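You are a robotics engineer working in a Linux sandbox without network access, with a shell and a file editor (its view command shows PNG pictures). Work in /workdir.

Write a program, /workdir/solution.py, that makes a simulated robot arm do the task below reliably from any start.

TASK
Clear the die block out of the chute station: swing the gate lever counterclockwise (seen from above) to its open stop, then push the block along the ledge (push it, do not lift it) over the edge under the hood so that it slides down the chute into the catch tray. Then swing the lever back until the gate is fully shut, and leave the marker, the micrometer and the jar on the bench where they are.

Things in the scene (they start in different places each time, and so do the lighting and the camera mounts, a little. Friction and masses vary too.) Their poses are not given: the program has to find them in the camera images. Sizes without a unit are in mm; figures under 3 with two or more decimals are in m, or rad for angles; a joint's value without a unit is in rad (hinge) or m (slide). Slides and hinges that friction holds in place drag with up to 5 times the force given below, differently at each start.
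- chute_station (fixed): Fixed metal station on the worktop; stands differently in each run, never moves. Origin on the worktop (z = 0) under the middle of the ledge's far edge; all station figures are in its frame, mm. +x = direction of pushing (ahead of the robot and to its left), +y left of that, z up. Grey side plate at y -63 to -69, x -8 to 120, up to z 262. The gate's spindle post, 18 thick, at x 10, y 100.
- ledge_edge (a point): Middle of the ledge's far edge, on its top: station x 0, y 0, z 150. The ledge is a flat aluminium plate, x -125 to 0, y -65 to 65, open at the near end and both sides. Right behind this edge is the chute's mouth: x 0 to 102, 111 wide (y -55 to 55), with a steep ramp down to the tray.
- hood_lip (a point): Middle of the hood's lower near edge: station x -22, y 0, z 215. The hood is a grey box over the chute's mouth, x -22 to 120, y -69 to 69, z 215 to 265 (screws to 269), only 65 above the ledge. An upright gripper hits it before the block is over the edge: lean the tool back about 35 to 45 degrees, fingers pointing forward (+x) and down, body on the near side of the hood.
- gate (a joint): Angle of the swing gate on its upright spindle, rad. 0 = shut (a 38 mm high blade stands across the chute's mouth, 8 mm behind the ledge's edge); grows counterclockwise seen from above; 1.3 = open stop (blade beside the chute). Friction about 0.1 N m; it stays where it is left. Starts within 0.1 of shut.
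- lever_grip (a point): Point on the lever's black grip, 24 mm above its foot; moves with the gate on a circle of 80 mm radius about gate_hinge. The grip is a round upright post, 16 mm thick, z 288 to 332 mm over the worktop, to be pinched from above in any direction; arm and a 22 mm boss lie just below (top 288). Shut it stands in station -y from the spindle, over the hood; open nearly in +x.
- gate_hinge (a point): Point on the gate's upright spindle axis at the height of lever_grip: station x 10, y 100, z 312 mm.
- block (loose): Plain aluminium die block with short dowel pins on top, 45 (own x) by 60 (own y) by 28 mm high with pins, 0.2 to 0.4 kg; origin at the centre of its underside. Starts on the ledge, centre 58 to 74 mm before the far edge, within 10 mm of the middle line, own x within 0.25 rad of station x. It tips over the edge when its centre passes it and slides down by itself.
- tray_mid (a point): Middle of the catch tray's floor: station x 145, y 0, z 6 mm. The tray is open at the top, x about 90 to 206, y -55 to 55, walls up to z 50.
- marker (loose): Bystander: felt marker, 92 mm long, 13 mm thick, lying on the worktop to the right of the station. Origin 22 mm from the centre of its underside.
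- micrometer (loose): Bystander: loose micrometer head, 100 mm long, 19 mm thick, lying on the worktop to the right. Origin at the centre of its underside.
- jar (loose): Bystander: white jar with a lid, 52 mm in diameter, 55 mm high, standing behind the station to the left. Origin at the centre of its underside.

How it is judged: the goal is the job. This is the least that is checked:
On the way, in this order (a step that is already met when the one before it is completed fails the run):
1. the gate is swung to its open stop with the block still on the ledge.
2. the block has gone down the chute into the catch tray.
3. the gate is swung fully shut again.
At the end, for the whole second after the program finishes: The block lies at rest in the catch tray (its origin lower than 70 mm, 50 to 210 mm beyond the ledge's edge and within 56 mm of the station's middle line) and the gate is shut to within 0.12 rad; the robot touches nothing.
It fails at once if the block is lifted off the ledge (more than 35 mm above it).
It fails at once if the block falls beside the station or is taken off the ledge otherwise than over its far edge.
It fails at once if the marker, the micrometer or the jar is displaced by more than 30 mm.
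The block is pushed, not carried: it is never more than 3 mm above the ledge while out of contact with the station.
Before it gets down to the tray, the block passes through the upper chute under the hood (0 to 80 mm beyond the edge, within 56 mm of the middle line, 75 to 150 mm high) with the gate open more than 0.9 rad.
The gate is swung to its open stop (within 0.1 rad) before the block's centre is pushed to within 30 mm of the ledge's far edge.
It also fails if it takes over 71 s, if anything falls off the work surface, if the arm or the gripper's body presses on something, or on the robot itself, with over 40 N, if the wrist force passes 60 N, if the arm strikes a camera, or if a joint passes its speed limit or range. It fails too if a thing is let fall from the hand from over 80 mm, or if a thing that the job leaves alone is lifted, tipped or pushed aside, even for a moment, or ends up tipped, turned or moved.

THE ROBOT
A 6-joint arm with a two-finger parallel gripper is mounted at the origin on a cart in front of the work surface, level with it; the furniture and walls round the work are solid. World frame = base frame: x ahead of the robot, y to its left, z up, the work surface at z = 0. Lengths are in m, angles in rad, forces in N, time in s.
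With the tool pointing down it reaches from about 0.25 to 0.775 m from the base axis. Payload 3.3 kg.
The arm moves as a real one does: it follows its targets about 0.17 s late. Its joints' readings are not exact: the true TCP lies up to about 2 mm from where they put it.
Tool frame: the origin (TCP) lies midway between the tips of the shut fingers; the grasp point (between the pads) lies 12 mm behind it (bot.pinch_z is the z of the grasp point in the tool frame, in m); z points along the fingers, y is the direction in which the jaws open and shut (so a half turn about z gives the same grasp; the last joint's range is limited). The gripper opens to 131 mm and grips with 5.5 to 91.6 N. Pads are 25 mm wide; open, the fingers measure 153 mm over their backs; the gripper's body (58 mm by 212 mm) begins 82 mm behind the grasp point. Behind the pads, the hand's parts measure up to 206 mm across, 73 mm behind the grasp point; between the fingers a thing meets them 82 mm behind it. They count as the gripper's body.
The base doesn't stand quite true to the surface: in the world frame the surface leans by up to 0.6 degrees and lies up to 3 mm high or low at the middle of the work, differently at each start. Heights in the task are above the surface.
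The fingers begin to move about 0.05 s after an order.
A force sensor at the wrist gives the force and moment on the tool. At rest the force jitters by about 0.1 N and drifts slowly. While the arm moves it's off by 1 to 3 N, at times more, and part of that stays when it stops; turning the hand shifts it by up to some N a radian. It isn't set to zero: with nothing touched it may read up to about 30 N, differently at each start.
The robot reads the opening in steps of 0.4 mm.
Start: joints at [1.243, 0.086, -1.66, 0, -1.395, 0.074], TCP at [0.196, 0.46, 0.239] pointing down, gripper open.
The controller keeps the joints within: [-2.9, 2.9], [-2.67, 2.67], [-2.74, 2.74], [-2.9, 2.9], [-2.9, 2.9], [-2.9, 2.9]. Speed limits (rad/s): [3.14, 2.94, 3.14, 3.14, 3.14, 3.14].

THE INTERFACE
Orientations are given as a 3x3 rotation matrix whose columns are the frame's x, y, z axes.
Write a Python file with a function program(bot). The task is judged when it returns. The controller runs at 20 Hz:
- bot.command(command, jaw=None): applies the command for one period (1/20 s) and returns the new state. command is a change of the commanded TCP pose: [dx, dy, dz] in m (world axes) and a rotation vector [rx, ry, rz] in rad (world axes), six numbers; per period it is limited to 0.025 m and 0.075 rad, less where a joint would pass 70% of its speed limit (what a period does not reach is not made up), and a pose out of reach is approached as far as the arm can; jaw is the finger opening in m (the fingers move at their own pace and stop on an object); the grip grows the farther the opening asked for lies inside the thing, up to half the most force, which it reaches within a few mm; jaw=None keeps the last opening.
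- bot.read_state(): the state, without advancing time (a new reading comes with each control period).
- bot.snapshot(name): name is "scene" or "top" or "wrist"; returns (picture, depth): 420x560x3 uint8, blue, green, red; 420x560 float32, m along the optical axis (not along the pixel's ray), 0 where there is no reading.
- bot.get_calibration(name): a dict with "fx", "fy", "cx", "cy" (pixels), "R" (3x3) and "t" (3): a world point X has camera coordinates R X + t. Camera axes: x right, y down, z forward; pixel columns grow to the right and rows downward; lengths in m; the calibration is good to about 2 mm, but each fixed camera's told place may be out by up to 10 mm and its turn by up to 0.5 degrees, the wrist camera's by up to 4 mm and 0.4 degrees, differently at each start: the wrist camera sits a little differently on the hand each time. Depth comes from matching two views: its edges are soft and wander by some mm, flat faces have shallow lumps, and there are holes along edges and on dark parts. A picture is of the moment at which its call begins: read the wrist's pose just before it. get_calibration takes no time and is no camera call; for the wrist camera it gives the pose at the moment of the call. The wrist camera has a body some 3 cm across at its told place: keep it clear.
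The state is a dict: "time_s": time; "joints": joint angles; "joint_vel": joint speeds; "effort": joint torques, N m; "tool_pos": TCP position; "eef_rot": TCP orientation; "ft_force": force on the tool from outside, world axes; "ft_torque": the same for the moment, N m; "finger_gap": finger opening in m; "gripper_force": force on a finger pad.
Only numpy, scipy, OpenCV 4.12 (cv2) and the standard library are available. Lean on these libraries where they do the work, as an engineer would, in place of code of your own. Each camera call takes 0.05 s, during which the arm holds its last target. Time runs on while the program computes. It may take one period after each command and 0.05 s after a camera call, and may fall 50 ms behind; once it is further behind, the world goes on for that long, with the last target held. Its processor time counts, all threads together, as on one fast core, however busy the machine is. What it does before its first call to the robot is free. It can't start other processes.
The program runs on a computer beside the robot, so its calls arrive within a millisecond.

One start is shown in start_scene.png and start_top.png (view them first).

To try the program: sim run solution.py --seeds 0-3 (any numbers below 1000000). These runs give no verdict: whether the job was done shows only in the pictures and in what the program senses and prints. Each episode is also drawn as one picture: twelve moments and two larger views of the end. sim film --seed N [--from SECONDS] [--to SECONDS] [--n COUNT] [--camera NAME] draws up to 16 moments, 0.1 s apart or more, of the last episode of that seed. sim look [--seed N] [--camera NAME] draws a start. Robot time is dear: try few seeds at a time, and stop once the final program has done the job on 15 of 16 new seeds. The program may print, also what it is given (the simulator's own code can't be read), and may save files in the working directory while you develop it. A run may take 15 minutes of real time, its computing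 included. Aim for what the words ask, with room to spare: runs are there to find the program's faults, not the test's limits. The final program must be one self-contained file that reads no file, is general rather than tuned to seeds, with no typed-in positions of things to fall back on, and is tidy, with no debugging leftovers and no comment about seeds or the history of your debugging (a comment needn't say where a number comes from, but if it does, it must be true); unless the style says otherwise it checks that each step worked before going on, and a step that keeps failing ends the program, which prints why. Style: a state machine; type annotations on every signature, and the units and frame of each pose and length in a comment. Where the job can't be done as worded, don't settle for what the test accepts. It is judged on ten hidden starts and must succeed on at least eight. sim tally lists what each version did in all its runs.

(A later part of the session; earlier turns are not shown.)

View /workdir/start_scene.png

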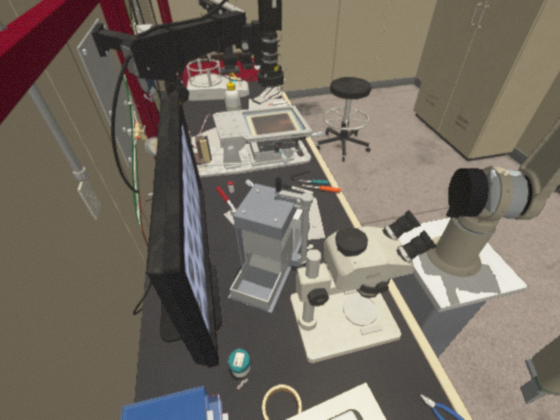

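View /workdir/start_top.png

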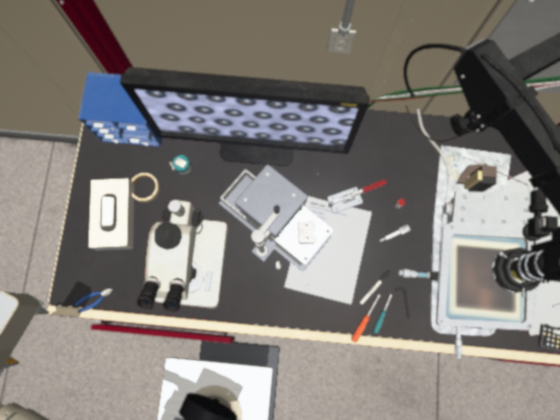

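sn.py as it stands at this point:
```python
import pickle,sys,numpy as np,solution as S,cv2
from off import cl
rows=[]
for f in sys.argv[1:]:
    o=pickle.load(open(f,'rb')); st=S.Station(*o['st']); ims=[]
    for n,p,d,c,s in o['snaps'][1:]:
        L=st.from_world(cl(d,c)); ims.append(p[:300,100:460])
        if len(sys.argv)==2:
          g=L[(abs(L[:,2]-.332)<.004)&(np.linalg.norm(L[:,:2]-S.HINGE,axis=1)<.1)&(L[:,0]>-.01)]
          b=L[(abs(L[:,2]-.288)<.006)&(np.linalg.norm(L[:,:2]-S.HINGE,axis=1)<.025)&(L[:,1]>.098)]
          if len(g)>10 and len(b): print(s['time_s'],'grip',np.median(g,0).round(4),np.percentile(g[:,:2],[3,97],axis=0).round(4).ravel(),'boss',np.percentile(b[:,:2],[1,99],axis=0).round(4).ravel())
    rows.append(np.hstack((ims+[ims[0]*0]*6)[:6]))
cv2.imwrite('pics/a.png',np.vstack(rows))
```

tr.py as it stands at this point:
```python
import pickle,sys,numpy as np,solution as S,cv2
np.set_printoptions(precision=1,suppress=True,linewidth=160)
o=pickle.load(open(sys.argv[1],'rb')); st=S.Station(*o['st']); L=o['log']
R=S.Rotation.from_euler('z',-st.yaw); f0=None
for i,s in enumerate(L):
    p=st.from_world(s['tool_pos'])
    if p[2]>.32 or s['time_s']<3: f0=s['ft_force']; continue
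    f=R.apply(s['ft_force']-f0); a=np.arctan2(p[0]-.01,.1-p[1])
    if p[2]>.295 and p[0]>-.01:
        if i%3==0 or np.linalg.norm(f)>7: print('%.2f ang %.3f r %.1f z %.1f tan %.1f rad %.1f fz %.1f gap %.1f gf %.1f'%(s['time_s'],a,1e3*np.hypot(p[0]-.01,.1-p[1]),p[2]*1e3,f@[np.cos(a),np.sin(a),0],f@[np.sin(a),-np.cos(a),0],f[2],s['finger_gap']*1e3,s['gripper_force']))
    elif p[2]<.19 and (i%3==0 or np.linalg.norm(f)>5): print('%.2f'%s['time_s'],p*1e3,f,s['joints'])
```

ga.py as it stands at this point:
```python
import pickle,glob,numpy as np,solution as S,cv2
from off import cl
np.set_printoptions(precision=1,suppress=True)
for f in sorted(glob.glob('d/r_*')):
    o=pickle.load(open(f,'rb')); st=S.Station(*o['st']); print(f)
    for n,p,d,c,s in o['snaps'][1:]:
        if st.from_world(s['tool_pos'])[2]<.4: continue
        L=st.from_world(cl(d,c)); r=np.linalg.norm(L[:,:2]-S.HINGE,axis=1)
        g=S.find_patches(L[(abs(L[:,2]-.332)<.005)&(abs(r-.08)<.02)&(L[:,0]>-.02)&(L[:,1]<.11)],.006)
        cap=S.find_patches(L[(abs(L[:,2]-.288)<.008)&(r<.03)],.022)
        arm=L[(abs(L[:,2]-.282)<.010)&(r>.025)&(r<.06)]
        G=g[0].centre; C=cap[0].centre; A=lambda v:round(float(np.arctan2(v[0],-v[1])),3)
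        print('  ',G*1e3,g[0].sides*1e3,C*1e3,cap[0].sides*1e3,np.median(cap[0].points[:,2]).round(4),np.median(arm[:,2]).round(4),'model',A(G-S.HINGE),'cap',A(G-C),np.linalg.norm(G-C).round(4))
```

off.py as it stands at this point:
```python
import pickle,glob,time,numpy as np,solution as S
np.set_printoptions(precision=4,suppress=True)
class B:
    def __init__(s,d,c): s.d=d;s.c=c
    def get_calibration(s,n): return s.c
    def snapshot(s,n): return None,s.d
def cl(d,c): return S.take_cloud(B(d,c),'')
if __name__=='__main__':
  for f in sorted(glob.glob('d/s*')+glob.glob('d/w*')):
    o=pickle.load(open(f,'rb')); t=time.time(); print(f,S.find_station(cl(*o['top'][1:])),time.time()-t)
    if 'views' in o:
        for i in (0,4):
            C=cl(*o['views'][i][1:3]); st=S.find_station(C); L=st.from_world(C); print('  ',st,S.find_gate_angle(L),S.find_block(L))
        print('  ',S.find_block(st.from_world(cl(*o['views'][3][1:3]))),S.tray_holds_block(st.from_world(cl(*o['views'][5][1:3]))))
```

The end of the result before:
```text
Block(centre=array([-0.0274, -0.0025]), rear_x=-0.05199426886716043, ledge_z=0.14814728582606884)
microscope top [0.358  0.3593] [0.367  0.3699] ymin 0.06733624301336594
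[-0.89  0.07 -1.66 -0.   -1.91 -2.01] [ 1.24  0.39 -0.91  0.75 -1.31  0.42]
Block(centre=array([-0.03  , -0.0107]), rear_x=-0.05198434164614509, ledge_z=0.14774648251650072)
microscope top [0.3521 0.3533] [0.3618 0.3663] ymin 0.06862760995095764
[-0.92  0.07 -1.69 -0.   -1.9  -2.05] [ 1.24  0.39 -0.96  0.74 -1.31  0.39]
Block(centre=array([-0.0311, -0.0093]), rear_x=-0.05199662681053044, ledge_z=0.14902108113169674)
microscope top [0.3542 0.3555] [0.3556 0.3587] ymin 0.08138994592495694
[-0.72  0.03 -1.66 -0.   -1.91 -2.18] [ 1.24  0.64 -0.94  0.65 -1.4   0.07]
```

```bash
cd /workdir; mv d/r_* old/; cat solution.py wrap.py > fault.py; cat >> fault.py <<'E'
_ga=find_gate_angle; _n=[0,0]
def find_gate_angle(c):
    _n[0]+=1
    return _ga(c)+(0.95 if _n[0]==1 else 0)
_push=Job.push
def _p(self,b):
    global PUSH_END_X
    _n[1]+=1; PUSH_END_X=-0.052 if _n[1]==1 else -0.012
    _push(self,b)
Job.push=_p
E
sim run fault.py --seeds 3; python3 sn.py d/r_* d/r_*; sed -n 18,75p solution.py
```

```text
seed 3: ran (54.85 s)
  peaks (forces smoothed over 0.04 s; joint_speed as a share of its limit): {'wrist_N': 10.18, 'joint_speed': 0.46}
  printed:
      block (array([-0.0715, -0.0036]), -0.1009, 0.1498)
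    OPEN_GATE failed (try 1 of 3): the jaws closed on nothing.
    The gate is seen at 1.294 rad.
      block (array([-0.0719, -0.004 ]), -0.1028, 0.149)
      block (array([-0.029 , -0.0158]), -0.052, 0.1491)
      block (array([-0.021 , -0.0084]), -0.0498, 0.1489)
    PUSH_BLOCK failed (try 1 of 3): the block is still on the ledge.
      block (array([-0.0219, -0.0083]), -0.0498, 0.1489)
      block (array([-0.0203, -0.0085]), -0.0493, 0.1491)
      block None
    The gate is seen at 0.006 rad.
    Done: the block is in the tray and the gate is shut.
    Station(origin=array([ 5.23286900e-01, -1.81214480e-01, -4.79934041e-04]), yaw=np.float64(1.211364937554966))
seed 3 drawn, picture: /workdir/pics/film_15_3.png
1 run

Array = np.ndarray

# The station and the block (m, station frame; gate angles in rad).
HOOD_TOP = 0.265
HOOD_MID_X = 0.049
HOOD_SIDE = 0.140
LEDGE_TOP = 0.150
LEDGE_NEAR_X = -0.125
LEDGE_HALF_WIDTH = 0.065
HINGE = np.array([0.010, 0.100])
LEVER_RADIUS = 0.080
GRIP_TOP = 0.332
BLOCK_HEIGHT = 0.028
GATE_SHUT = 0.0
GATE_OPEN = 1.3

# Motion in free air.
PERIOD = 0.05            # s
TRAVEL_Z = 0.46          # m, world: TCP height for crossing the bench
TRAVEL_SPEED = 0.22      # m/s, mean over a move
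NEAR_SPEED = 0.07        # m/s, mean over a move close to the station
TURN_SPEED = 0.75        # rad/s, mean over a move
BUMP_FORCE = 18.0        # N, change of wrist force that stops a move
ARRIVAL_ERROR = 0.008    # m, farthest the TCP may end from its goal

# Viewpoints (TCP, m, station frame).
SURVEY_POINT = np.array([-0.070, 0.0, 0.420])      # tool upright: sees hood, lever and ledge
LEDGE_VIEW_POINT = np.array([-0.130, 0.0, 0.235])  # tool leaning: sees the ledge under the hood
TRAY_VIEW_POINT = np.array([0.085, 0.015, 0.420])  # tool turned as at the open lever: sees past the hood

# Working the lever.
HOVER_Z = 0.375          # m, station: TCP height clear of the grip
PINCH_Z = 0.304          # m, station: TCP height with the pads on the grip
JAW_CLEAR = 0.064        # m, opening that passes freely round the grip
JAW_PINCH = 0.015        # m, opening asked for to hold the grip lightly
PINCH_LEAD = 0.05        # rad of gate angle: the jaws close this far ahead, so never against a stop
SWING_RATE = 0.55        # rad/s
CREEP_RATE = 0.10        # rad/s, near the stop
CREEP_ZONE = 0.12        # rad, either side of where the stop is expected
STOP_FORCE = 6.0         # N, above the gate's running friction
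MOST_GATE_DRAG = 6.3     # N at the grip, assumed when a swing is too short to measure the friction
SWING_FORCE = 30.0       # N, wrist force that ends a swing
GATE_TOLERANCE = 0.07    # rad, on the angle seen by the camera

# Pushing the block.
PUSH_LEAN = np.radians(41.0)
PUSH_HEIGHT = 0.015      # m, TCP above the ledge
PUSH_RUN_UP = 0.022      # m, TCP behind the block's rearmost corner at the start
FINGER_REACH = 0.010     # m, how far the leaning fingertips stand ahead of the TCP
PUSH_CHECK_X = -0.062    # m, station: TCP when the push is re-aimed, the block still in sight
PUSH_STEER = 0.015       # m, most sideways correction from there on
PUSH_END_X = -0.012      # m, station: TCP at the end, with the hand still clear of the hood
PUSH_SPEED = 0.035       # m/s, mean
JAW_PUSH = 0.026         # m, the fingertips straddle the block's centre so that it cannot veer off

MAX_TRIES = 3
TIME_LIMIT = 59.0        # s, after which no step is begun
```

```bash
cd /workdir; sed -i 's|^            y /= 2$|            y = 0.0|' solution.py; grep -n "y = 0.0" solution.py; sim run solution.py --seeds 101-104
```

```text
457:            y = 0.0
seed 101: ran (42.1 s)
  peaks (forces smoothed over 0.04 s; joint_speed as a share of its limit): {'wrist_N': 9.78, 'joint_speed': 0.41}
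  printed:
    The gate is seen at 1.308 rad.
    The gate is seen at 0.016 rad.
    Done: the block is in the tray and the gate is shut.
seed 102: ran (42.25 s)
  peaks (forces smoothed over 0.04 s; joint_speed as a share of its limit): {'wrist_N': 16.05, 'joint_speed': 0.41}
  printed:
    The gate is seen at 1.290 rad.
    The gate is seen at -0.013 rad.
    Done: the block is in the tray and the gate is shut.
seed 103: ran (41.9 s)
  peaks (forces smoothed over 0.04 s; joint_speed as a share of its limit): {'wrist_N': 14.92, 'joint_speed': 0.4}
  printed:
    The gate is seen at 1.285 rad.
    The gate is seen at 0.002 rad.
    Done: the block is in the tray and the gate is shut.
seed 104: ran (41.8 s)
  peaks (forces smoothed over 0.04 s; joint_speed as a share of its limit): {'wrist_N': 14.91, 'joint_speed': 0.4}
  printed:
    The gate is seen at 1.298 rad.
    The gate is seen at -0.008 rad.
    Done: the block is in the tray and the gate is shut.
seed 101 drawn, picture: /workdir/pics/film_19_101.png
seed 102 drawn, picture: /workdir/pics/film_19_102.png
seed 103 drawn, picture: /workdir/pics/film_19_103.png
seed 104 drawn, picture: /workdir/pics/film_19_104.png
4 run
```

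```bash
cd /workdir; cat > sheet.py <<'E'
import sys,cv2,numpy as np
r=[]
for f in sys.argv[1:]:
    m=cv2.imread(f); z=lambda a:cv2.resize(a,(320,320),interpolation=cv2.INTER_CUBIC)
    r.append(np.hstack([z(m[70:220,85:235]),z(m[520:670,985:1135]),z(m[675:1000,140:465]),z(m[780:1080,760:1060])]))
cv2.imwrite('pics/a.png',np.clip(np.vstack(r)*1.4,0,255))
E
python3 sheet.py pics/film_19_*
```

View /workdir/pics/a.png

```text
[ WARN:0@0.189] global loadsave.cpp:1063 imwrite_ Unsupported depth image for selected encoder is fallbacked to CV_8U.
```

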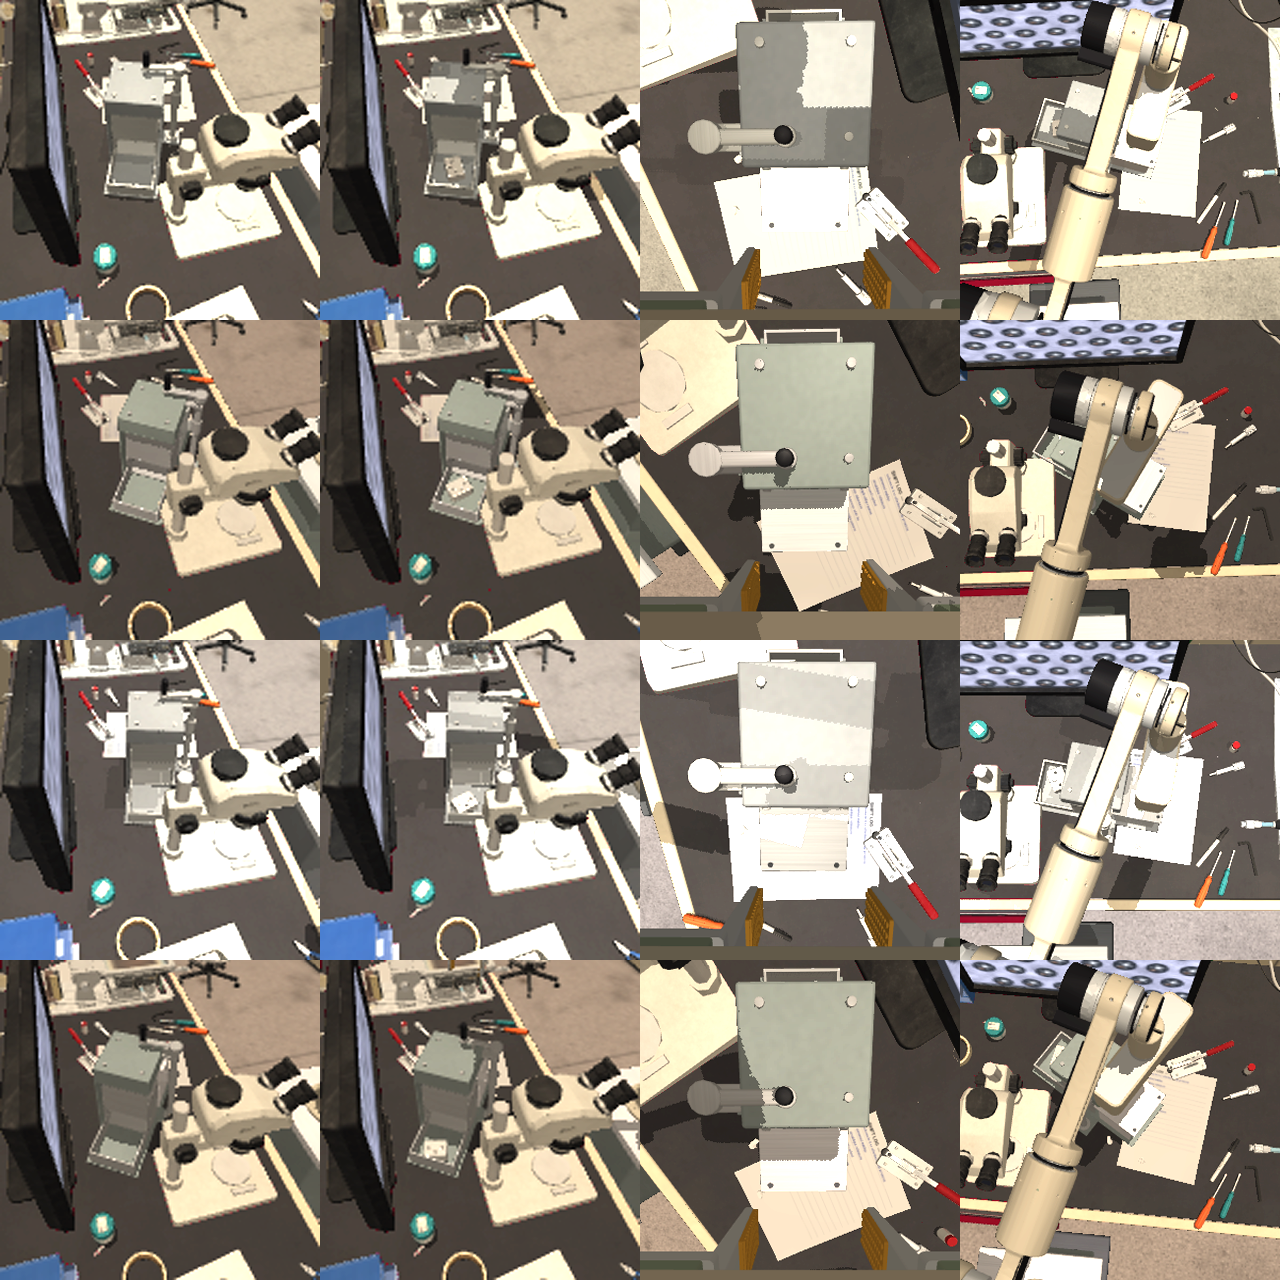

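```bash
cd /workdir; sim run solution.py --seeds 105-110 | grep -v drawn; python3 sheet.py pics/film_*_10[5-9].png pics/film_*_110.png 2>/dev/null
```

View /workdir/pics/a.png

```text
seed 105: ran (42.2 s)
  peaks (forces smoothed over 0.04 s; joint_speed as a share of its limit): {'wrist_N': 15.79, 'joint_speed': 0.4}
  printed:
    The gate is seen at 1.296 rad.
    The gate is seen at 0.009 rad.
    Done: the block is in the tray and the gate is shut.
seed 106: ran (42.7 s)
  peaks (forces smoothed over 0.04 s; joint_speed as a share of its limit): {'wrist_N': 11.71, 'joint_speed': 0.4}
  printed:
    The gate is seen at 1.289 rad.
    The gate is seen at -0.012 rad.
    Done: the block is in the tray and the gate is shut.
seed 107: ran (42.55 s)
  peaks (forces smoothed over 0.04 s; joint_speed as a share of its limit): {'wrist_N': 14.32, 'joint_speed': 0.41}
  printed:
    The gate is seen at 1.299 rad.
    The gate is seen at -0.002 rad.
    Done: the block is in the tray and the gate is shut.
seed 108: ran (42.1 s)
  peaks (forces smoothed over 0.04 s; joint_speed as a share of its limit): {'wrist_N': 12.24, 'joint_speed': 0.41}
  printed:
    The gate is seen at 1.283 rad.
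    The gate is seen at 0.003 rad.
    Done: the block is in the tray and the gate is shut.
seed 109: ran (34.1 s)
  peaks (forces smoothed over 0.04 s; joint_speed as a share of its limit): {'wrist_N': 19.59, 'joint_speed': 0.41}
  printed:
    OPEN_GATE failed (try 1 of 3): the gate's stop was not felt.
    OPEN_GATE failed (try 2 of 3): the gate's stop was not felt.
    OPEN_GATE failed (try 3 of 3): the gate's stop was not felt.
    Giving up: OPEN_GATE keeps failing.
seed 110: ran (42.7 s)
  peaks (forces smoothed over 0.04 s; joint_speed as a share of its limit): {'wrist_N': 14.86, 'joint_speed': 0.4}
  printed:
    The gate is seen at 1.305 rad.
    The gate is seen at 0.001 rad.
    Done: the block is in the tray and the gate is shut.
6 run
```

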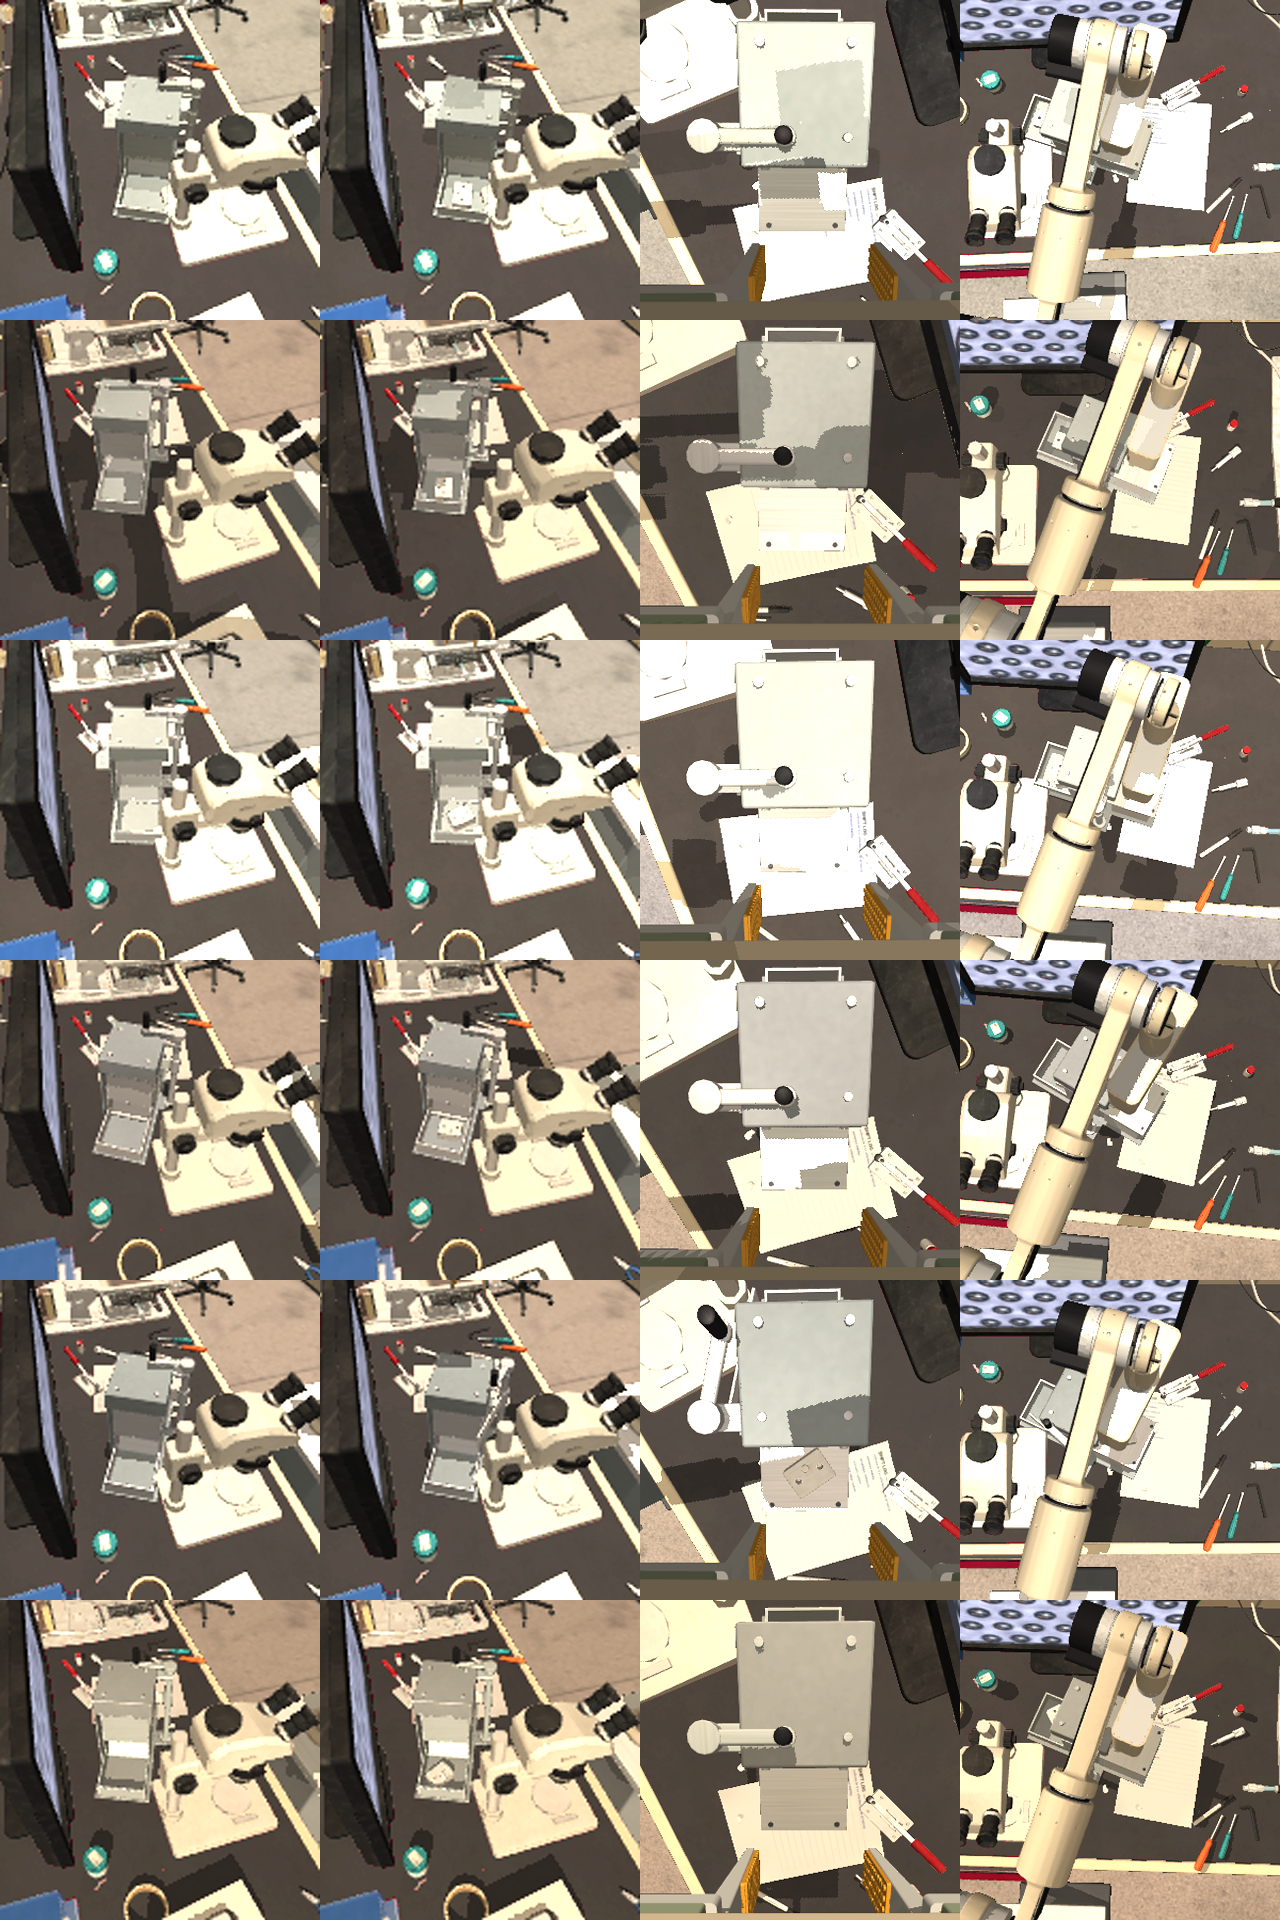

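```bash
cd /workdir; mv d/r_* old/; cat solution.py wrap.py > dev.py; sim run dev.py --seeds 109; python3 tr.py d/r_* | head -110; python3 ga.py
```

```text
seed 109: ran (34.1 s)
  peaks (forces smoothed over 0.04 s; joint_speed as a share of its limit): {'wrist_N': 19.59, 'joint_speed': 0.41}
  printed:
      block (array([-0.0639, -0.0086]), -0.0964, 0.1507)
    OPEN_GATE failed (try 1 of 3): the gate's stop was not felt.
    OPEN_GATE failed (try 2 of 3): the gate's stop was not felt.
    OPEN_GATE failed (try 3 of 3): the gate's stop was not felt.
    Giving up: OPEN_GATE keeps failing.
    Station(origin=array([ 0.55836181, -0.12399001,  0.00380864]), yaw=np.float64(1.075204598175027))
seed 109 drawn, picture: /workdir/pics/film_26_109.png
1 run
9.15 ang 0.104 r 79.4 z 310.7 tan 0.2 rad 0.6 fz -0.3 gap 64.1 gf 0.0
9.30 ang 0.104 r 79.4 z 304.8 tan -0.3 rad 0.4 fz 0.1 gap 64.1 gf 0.0
9.45 ang 0.105 r 79.7 z 303.7 tan -0.0 rad 0.2 fz 0.2 gap 64.1 gf 0.0
9.60 ang 0.105 r 79.8 z 303.5 tan -0.0 rad 0.2 fz 0.4 gap 64.1 gf 0.0
9.75 ang 0.105 r 79.7 z 303.4 tan 0.0 rad 0.0 fz 0.4 gap 64.1 gf 0.0
9.90 ang 0.105 r 79.7 z 303.4 tan 0.1 rad 0.3 fz 0.4 gap 59.0 gf 0.0
10.05 ang 0.105 r 79.7 z 303.4 tan 0.1 rad 0.3 fz 0.4 gap 40.0 gf 0.0
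10.20 ang 0.105 r 79.7 z 303.4 tan 0.1 rad 0.2 fz 0.4 gap 33.5 gf 0.0
10.35 ang 0.105 r 79.7 z 303.4 tan 0.1 rad 0.0 fz 0.4 gap 27.7 gf 0.0
10.50 ang 0.098 r 79.9 z 303.5 tan -2.8 rad 2.6 fz -1.3 gap 21.8 gf 1.5
10.65 ang 0.098 r 79.9 z 303.5 tan -2.8 rad 3.0 fz 0.3 gap 16.0 gf 1.4
10.80 ang 0.098 r 79.9 z 303.5 tan -3.0 rad 2.6 fz -2.5 gap 15.7 gf 25.3
10.95 ang 0.098 r 79.9 z 303.5 tan -3.2 rad 1.6 fz -5.2 gap 15.7 gf 25.4
11.10 ang 0.099 r 79.9 z 303.5 tan -2.6 rad 1.7 fz -8.6 gap 15.7 gf 25.3
11.15 ang 0.104 r 79.9 z 303.5 tan -2.6 rad 3.4 fz -10.1 gap 15.7 gf 25.3
11.20 ang 0.113 r 79.8 z 303.6 tan -2.3 rad 6.9 fz -14.1 gap 15.7 gf 25.4
11.25 ang 0.125 r 79.8 z 303.6 tan -1.9 rad 10.7 fz -17.6 gap 15.7 gf 25.4
11.30 ang 0.139 r 79.7 z 303.6 tan -1.4 rad 11.7 fz -15.5 gap 15.7 gf 25.3
11.35 ang 0.156 r 79.6 z 303.5 tan -1.4 rad 8.4 fz -13.3 gap 15.7 gf 25.4
11.40 ang 0.177 r 79.6 z 303.5 tan -1.2 rad 4.3 fz -9.0 gap 15.7 gf 25.4
11.55 ang 0.256 r 79.4 z 303.4 tan -1.2 rad -6.4 fz -0.2 gap 15.7 gf 25.4
11.65 ang 0.312 r 79.3 z 303.4 tan -0.4 rad -7.7 fz 1.0 gap 15.7 gf 25.4
11.70 ang 0.341 r 79.2 z 303.3 tan -0.8 rad -8.2 fz 0.7 gap 15.7 gf 25.4
11.75 ang 0.370 r 79.1 z 303.3 tan -0.1 rad -9.0 fz -0.1 gap 15.7 gf 25.5
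11.80 ang 0.398 r 79.1 z 303.3 tan 0.5 rad -9.4 fz -0.9 gap 15.7 gf 25.5
11.85 ang 0.427 r 79.1 z 303.3 tan 1.2 rad -10.9 fz -1.6 gap 15.7 gf 25.5
11.90 ang 0.455 r 79.1 z 303.3 tan 0.0 rad -12.1 fz -2.7 gap 15.7 gf 25.5
11.95 ang 0.481 r 79.1 z 303.2 tan -0.1 rad -12.9 fz 5.1 gap 15.7 gf 25.5
12.00 ang 0.508 r 79.0 z 303.2 tan -0.1 rad -12.6 fz 4.7 gap 15.7 gf 25.5
12.15 ang 0.593 r 78.9 z 303.2 tan 1.3 rad 0.0 fz 0.1 gap 15.7 gf 25.5
12.30 ang 0.681 r 78.9 z 303.1 tan 2.1 rad 1.9 fz -1.2 gap 15.7 gf 25.6
12.45 ang 0.763 r 79.0 z 303.0 tan 1.7 rad 2.7 fz -2.1 gap 15.7 gf 25.6
12.60 ang 0.844 r 79.2 z 303.0 tan 1.9 rad 3.5 fz -1.9 gap 15.7 gf 25.6
12.75 ang 0.928 r 79.4 z 302.9 tan 1.8 rad 3.8 fz -2.0 gap 15.7 gf 25.7
12.90 ang 1.009 r 79.7 z 302.8 tan 1.6 rad 3.6 fz -2.6 gap 15.7 gf 25.7
13.05 ang 1.080 r 79.9 z 302.8 tan 2.2 rad 3.5 fz -1.9 gap 15.7 gf 25.7
13.20 ang 1.127 r 80.2 z 302.7 tan 1.7 rad 3.2 fz 3.1 gap 15.7 gf 25.6
13.30 ang 1.149 r 80.2 z 302.7 tan 1.5 rad 3.9 fz 6.8 gap 15.7 gf 25.6
13.35 ang 1.158 r 80.3 z 302.7 tan 2.0 rad 4.4 fz 5.0 gap 15.7 gf 25.5
13.50 ang 1.181 r 80.4 z 302.7 tan 2.2 rad 2.3 fz 4.7 gap 15.7 gf 25.5
13.55 ang 1.186 r 80.4 z 302.7 tan 2.5 rad 2.7 fz 6.9 gap 15.7 gf 25.5
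13.65 ang 1.197 r 80.4 z 302.6 tan 2.3 rad 3.3 fz 4.8 gap 15.7 gf 25.5
13.80 ang 1.212 r 80.5 z 302.7 tan 2.5 rad 3.1 fz 5.3 gap 15.7 gf 25.5
13.95 ang 1.228 r 80.6 z 302.6 tan 2.2 rad 4.2 fz 4.8 gap 15.7 gf 25.6
14.10 ang 1.243 r 80.7 z 302.6 tan 2.3 rad 3.6 fz 4.7 gap 15.7 gf 25.6
14.25 ang 1.257 r 80.7 z 302.6 tan 1.9 rad 3.3 fz 3.6 gap 15.7 gf 25.5
14.40 ang 1.271 r 80.7 z 302.6 tan 2.0 rad 3.2 fz 3.0 gap 15.7 gf 25.5
14.55 ang 1.285 r 80.8 z 302.6 tan 2.0 rad 3.8 fz 2.5 gap 15.7 gf 25.5
14.70 ang 1.301 r 80.9 z 302.6 tan 2.1 rad 3.5 fz 2.0 gap 15.7 gf 25.5
14.85 ang 1.315 r 80.9 z 302.6 tan 1.8 rad 3.6 fz 1.3 gap 15.7 gf 25.5
15.00 ang 1.330 r 81.0 z 302.5 tan 1.8 rad 3.8 fz 1.3 gap 15.7 gf 25.5
15.15 ang 1.346 r 81.0 z 302.5 tan 2.0 rad 3.5 fz 0.4 gap 15.7 gf 25.5
15.30 ang 1.360 r 81.1 z 302.5 tan 1.4 rad 3.8 fz -0.5 gap 15.7 gf 25.5
15.45 ang 1.376 r 81.2 z 302.5 tan 1.7 rad 3.4 fz -1.2 gap 15.7 gf 25.5
15.60 ang 1.392 r 81.3 z 302.5 tan 1.6 rad 2.8 fz -1.6 gap 15.7 gf 25.5
15.75 ang 1.408 r 81.4 z 302.5 tan 1.5 rad 3.1 fz -2.9 gap 15.7 gf 25.6
15.90 ang 1.418 r 80.9 z 302.7 tan -0.8 rad -0.7 fz -0.0 gap 20.7 gf 0.0
16.05 ang 1.416 r 80.9 z 303.2 tan -0.1 rad -0.8 fz 0.1 gap 52.4 gf 0.0
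16.20 ang 1.417 r 81.0 z 303.0 tan -0.1 rad -0.9 fz -0.3 gap 63.3 gf 0.0
16.35 ang 1.418 r 81.1 z 303.0 tan -0.1 rad -0.9 fz -0.4 gap 64.1 gf 0.0
16.50 ang 1.421 r 81.4 z 302.9 tan -0.1 rad -0.9 fz -0.3 gap 64.1 gf 0.0
16.65 ang 1.432 r 81.1 z 306.9 tan 0.4 rad -1.1 fz -1.6 gap 64.1 gf 0.0
20.45 ang 1.347 r 79.0 z 314.7 tan 0.4 rad -0.4 fz -0.1 gap 64.1 gf 0.0
20.60 ang 1.347 r 79.0 z 306.8 tan -0.1 rad -0.0 fz -0.0 gap 64.1 gf 0.0
20.75 ang 1.346 r 79.1 z 304.5 tan -0.3 rad 0.1 fz 0.1 gap 64.1 gf 0.0
20.90 ang 1.344 r 79.2 z 304.3 tan -0.2 rad 0.3 fz -0.1 gap 64.1 gf 0.0
21.05 ang 1.345 r 79.2 z 304.0 tan -0.1 rad -0.0 fz -0.0 gap 64.1 gf 0.0
21.20 ang 1.355 r 79.8 z 303.6 tan -0.1 rad 0.1 fz 0.3 gap 64.1 gf 0.0
21.35 ang 1.356 r 79.8 z 303.6 tan -0.3 rad -0.1 fz 0.1 gap 43.3 gf 0.0
21.50 ang 1.356 r 79.8 z 303.8 tan -0.0 rad 0.0 fz -0.1 gap 35.3 gf 0.0
21.65 ang 1.356 r 79.8 z 303.8 tan -0.0 rad -0.1 fz 0.1 gap 29.5 gf 0.0
21.80 ang 1.357 r 79.8 z 303.8 tan 3.0 rad 0.3 fz 1.1 gap 23.7 gf 1.4
21.95 ang 1.358 r 79.9 z 303.8 tan 2.6 rad 0.8 fz 2.2 gap 17.8 gf 1.3
22.10 ang 1.358 r 79.9 z 303.8 tan 2.2 rad 1.2 fz 3.4 gap 15.7 gf 25.2
22.25 ang 1.358 r 79.9 z 303.8 tan 2.1 rad 1.2 fz 3.5 gap 15.7 gf 25.5
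22.40 ang 1.358 r 79.9 z 303.8 tan 2.2 rad 1.3 fz 3.5 gap 15.7 gf 25.5
22.55 ang 1.361 r 79.9 z 303.8 tan -1.1 rad 2.1 fz 1.5 gap 15.7 gf 25.5
22.70 ang 1.378 r 80.0 z 303.8 tan -0.8 rad 3.7 fz 0.8 gap 15.7 gf 25.5
22.85 ang 1.395 r 80.1 z 303.8 tan -1.1 rad 3.6 fz 0.7 gap 15.7 gf 25.5
23.00 ang 1.411 r 80.2 z 303.8 tan -1.0 rad 3.0 fz 0.3 gap 15.7 gf 25.5
23.15 ang 1.422 r 79.9 z 303.5 tan -0.4 rad -0.0 fz -0.1 gap 40.8 gf 0.0
23.30 ang 1.423 r 80.0 z 303.6 tan -0.6 rad -0.2 fz -0.1 gap 62.6 gf 0.0
23.45 ang 1.423 r 80.0 z 303.6 tan -0.4 rad -0.1 fz -0.2 gap 64.1 gf 0.0
23.60 ang 1.424 r 80.1 z 303.6 tan -0.5 rad -0.2 fz -0.1 gap 64.1 gf 0.0
23.75 ang 1.430 r 79.7 z 304.5 tan -0.6 rad 0.2 fz -1.5 gap 64.1 gf 0.0
27.55 ang 1.345 r 79.0 z 318.5 tan 0.1 rad -0.2 fz -0.2 gap 64.1 gf 0.0
27.70 ang 1.346 r 79.0 z 308.7 tan -0.3 rad -0.1 fz -0.8 gap 64.1 gf 0.0
27.85 ang 1.345 r 79.1 z 304.8 tan 0.1 rad -0.1 fz -0.2 gap 64.1 gf 0.0
28.00 ang 1.342 r 79.3 z 304.3 tan -0.1 rad -0.3 fz 0.2 gap 64.1 gf 0.0
28.15 ang 1.342 r 79.3 z 304.2 tan -0.2 rad -0.4 fz 0.2 gap 64.1 gf 0.0
28.30 ang 1.351 r 79.7 z 303.6 tan 0.1 rad 0.0 fz -0.0 gap 64.1 gf 0.0
28.45 ang 1.356 r 79.9 z 303.7 tan 0.0 rad -0.2 fz -0.0 gap 49.9 gf 0.0
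28.60 ang 1.356 r 79.9 z 303.7 tan -0.0 rad -0.3 fz -0.2 gap 37.5 gf 0.0
28.75 ang 1.356 r 79.9 z 303.8 tan -0.1 rad -0.3 fz -0.1 gap 31.7 gf 0.0
28.90 ang 1.356 r 79.9 z 303.8 tan -0.0 rad -0.3 fz -0.2 gap 25.8 gf 0.0
29.05 ang 1.358 r 80.0 z 303.7 tan 2.6 rad -0.4 fz 2.1 gap 20.0 gf 1.3
29.20 ang 1.358 r 80.0 z 303.7 tan 2.5 rad 0.2 fz 3.5 gap 15.7 gf 21.9
29.35 ang 1.358 r 80.0 z 303.7 tan 2.5 rad 0.0 fz 3.4 gap 15.7 gf 25.5
29.50 ang 1.358 r 80.0 z 303.7 tan 2.5 rad 0.1 fz 3.5 gap 15.7 gf 25.5
29.65 ang 1.360 r 80.0 z 303.8 tan -1.3 rad 0.3 fz 0.5 gap 15.7 gf 25.5
29.80 ang 1.374 r 80.1 z 303.7 tan -1.6 rad 2.2 fz -0.2 gap 15.7 gf 25.5
29.95 ang 1.391 r 80.2 z 303.7 tan -1.2 rad 3.3 fz -0.6 gap 15.7 gf 25.5
30.10 ang 1.408 r 80.3 z 303.7 tan -1.4 rad 3.5 fz -0.9 gap 15.7 gf 25.5
30.25 ang 1.421 r 80.1 z 303.7 tan -0.4 rad -0.6 fz 0.0 gap 30.2 gf 0.0
30.40 ang 1.424 r 80.1 z 303.7 tan -0.2 rad -0.6 fz 0.0 gap 60.1 gf 0.0
30.55 ang 1.424 r 80.1 z 303.7 tan -0.4 rad -0.6 fz 0.1 gap 63.7 gf 0.0
30.70 ang 1.425 r 80.2 z 303.7 tan -0.3 rad -0.4 fz 0.3 gap 64.1 gf 0.0
30.85 ang 1.425 r 80.2 z 303.7 tan -0.6 rad -0.3 fz 0.1 gap 64.1 gf 0.0
31.00 ang 1.443 r 79.0 z 314.1 tan 0.6 rad -1.1 fz -2.4 gap 64.1 gf 0.0
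d/r_1.0752.pkl
   [14.4 20.3] [13.  12.5] [ 8.6 98. ] [32.3 26.6] 0.2876 0.2868 model 0.055 cap 0.074 0.078
   [84.8 79.7] [12.4 12. ] [ 9.5 98.8] [26.8 27.7] 0.2874 0.2864 model 1.306 cap 1.323 0.0777
   [85.4 79.5] [11.8 12. ] [ 9.9 99. ] [29.2 26.5] 0.2875 0.2865 model 1.305 cap 1.318 0.078
   [85.3 79.7] [11.7 11.9] [ 9.1 98.8] [27.2 28.1] 0.2875 0.2864 model 1.308 cap 1.326 0.0785
```

```bash
cd /workdir; cat > fc.py <<'E'
import pickle,glob,numpy as np,solution as S,cv2
from off import cl
np.set_printoptions(precision=1,suppress=True,linewidth=170)
for f in sorted(glob.glob('d/r_*')+glob.glob('old/r_*')):
    o=pickle.load(open(f,'rb')); st=S.Station(*o['st']); print(f)
    P=np.array([st.from_world(s['tool_pos']) for s in o['log']]); g=np.array([s['gripper_force'] for s in o['log']])>10
    a=np.arctan2(P[:,0]-.01,.1-P[:,1])[g]; print('  stops %.3f %.3f'%(a.max(),a[-1]))
    for n,p,d,c,s in o['snaps'][1:]:
        W=cl(d,c); T=(W-s['tool_pos'])@s['eef_rot']*1e3; h=s['finger_gap']*500
        F=S.crop(T,(-20,-h-18,-45),(25,h+18,-8)); out=[]
        for sg in (1,-1):
            q=F[F[:,1]*sg>0]; out+= [sg*(np.percentile(sg*q[:,1],10)-h), np.percentile(q[:,0],90),len(q)]
        L=st.from_world(W); r=np.linalg.norm(L[:,:2]-S.HINGE,axis=1)
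        gp=S.find_patches(L[(abs(L[:,2]-.332)<.005)&(abs(r-.08)<.02)&(L[:,0]>-.02)&(L[:,1]<.11)],.006)
        print('   gap %3.0f'%(2*h),np.array(out),'yaw %.2f'%(np.arctan2(s['eef_rot'][1,0],s['eef_rot'][0,0])-st.yaw),gp[0].centre*1e3 if gp else '')
E
python3 fc.py
```

```text
d/r_1.0752.pkl
  stops 1.418 1.413
   gap 131 [   3.7   13.  1517.     4.6   13.9 1175. ] yaw 0.07 [14.4 20.3]
   gap  64 [  3.8  13.5 987.    4.7  14.  652. ] yaw 0.00 [84.8 79.7]
   gap  64 [  3.8  13.5 975.    4.7  14.  657. ] yaw 0.00 [85.4 79.5]
   gap  64 [  3.8  13.5 974.    4.7  14.1 661. ] yaw 0.00 [85.3 79.7]
old/r_0.9406.pkl
  stops 1.346 0.009
   gap 131 [   1.3   10.2 1555.     1.9   10.  1269. ] yaw -0.03 [13.4 20.5]
   gap  64 [  1.4  10.5 996.    2.   10.  722. ] yaw 0.00 [86.3 77.2]
   gap  26 [  1.8  10.3 729.    1.5  10.6 498. ] yaw 0.00 
   gap  26 [  1.7  10.5 799.    2.   10.5 586. ] yaw -0.00 
   gap  26 [  1.8  10.3 727.    1.6  10.5 482. ] yaw 0.00 
   gap  64 [   1.4   10.4 1054.     2.1   10.   735. ] yaw -0.29 [86.3 82.4]
   gap  64 [   1.4   10.5 1015.     2.    10.1  718. ] yaw -0.00 [ 9.1 20.1]
old/r_0.9531.pkl
  stops 1.367 0.018
   gap 131 [   0.9    8.9 1510.     1.4    9.6 1255. ] yaw 0.04 [11.4 19.2]
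   gap  64 [   0.9    9.6 1011.     1.4    9.7  746. ] yaw 0.00 [85.1 78.7]
   gap  26 [  1.1   9.4 716.    1.1   9.7 502. ] yaw 0.00 
   gap  26 [  1.1   9.3 804.    1.4   9.8 562. ] yaw -0.00 
   gap  26 [  0.9   9.4 715.    0.9   9.7 489. ] yaw 0.00 
   gap  64 [   0.9    9.5 1044.     1.4    9.7  743. ] yaw -0.28 [83.5 84.1]
   gap  64 [   0.8    9.6 1018.     1.4    9.7  753. ] yaw -0.00 [ 8.5 19.8]
old/r_1.2114.pkl
  stops 1.342 -0.002
   gap 131 [   0.1   12.5 1495.     1.2   12.3 1255. ] yaw 0.00 [16.3 19.9]
   gap  64 [  0.3  12.8 960.    1.1  12.8 718. ] yaw 0.00 [16.5 20.2]
   gap  64 [  0.4  12.8 931.    1.1  12.9 717. ] yaw 0.00 [86.3 78.3]
   gap  26 [  0.4  12.4 672.    0.5  12.9 460. ] yaw 0.00 
   gap  26 [  0.5  12.6 739.    0.6  13.  497. ] yaw -0.00 
   gap  26 [  0.4  12.8 703.    0.4  13.1 455. ] yaw 0.00 
   gap  26 [  0.5  12.6 687.    0.4  13.  451. ] yaw 0.00 
   gap  26 [  0.4  12.5 772.    0.7  13.  519. ] yaw -0.00 
   gap  26 [  0.5  12.7 681.    0.4  13.1 455. ] yaw 0.00 
   gap  64 [  0.4  12.7 957.    1.2  12.9 706. ] yaw -0.27 [89.  80.9]
   gap  64 [  0.5  12.8 958.    1.2  13.  705. ] yaw 0.00 [10.5 19.9]
old/r_1.4060.pkl
  stops 1.304 0.021
   gap 131 [  -2.9   10.8 1432.    -1.5   10.7 1308. ] yaw 0.02 [15.1 20.7]
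   gap  64 [ -2.2  11.2 937.   -1.6  11.3 802. ] yaw 0.00 [87.3 76.8]
   gap  26 [ -2.3  11.3 682.   -2.   11.2 538. ] yaw 0.00 
   gap  26 [ -2.5  11.1 729.   -0.5  11.  650. ] yaw -0.00 
   gap  26 [ -2.1  11.3 661.   -2.1  11.1 512. ] yaw 0.00 
   gap  64 [ -2.3  11.4 944.   -1.8  11.3 779. ] yaw -0.29 [88.4 81.1]
   gap  64 [ -2.2  11.1 929.   -1.7  11.3 790. ] yaw -0.00 [10.9 20.6]
```

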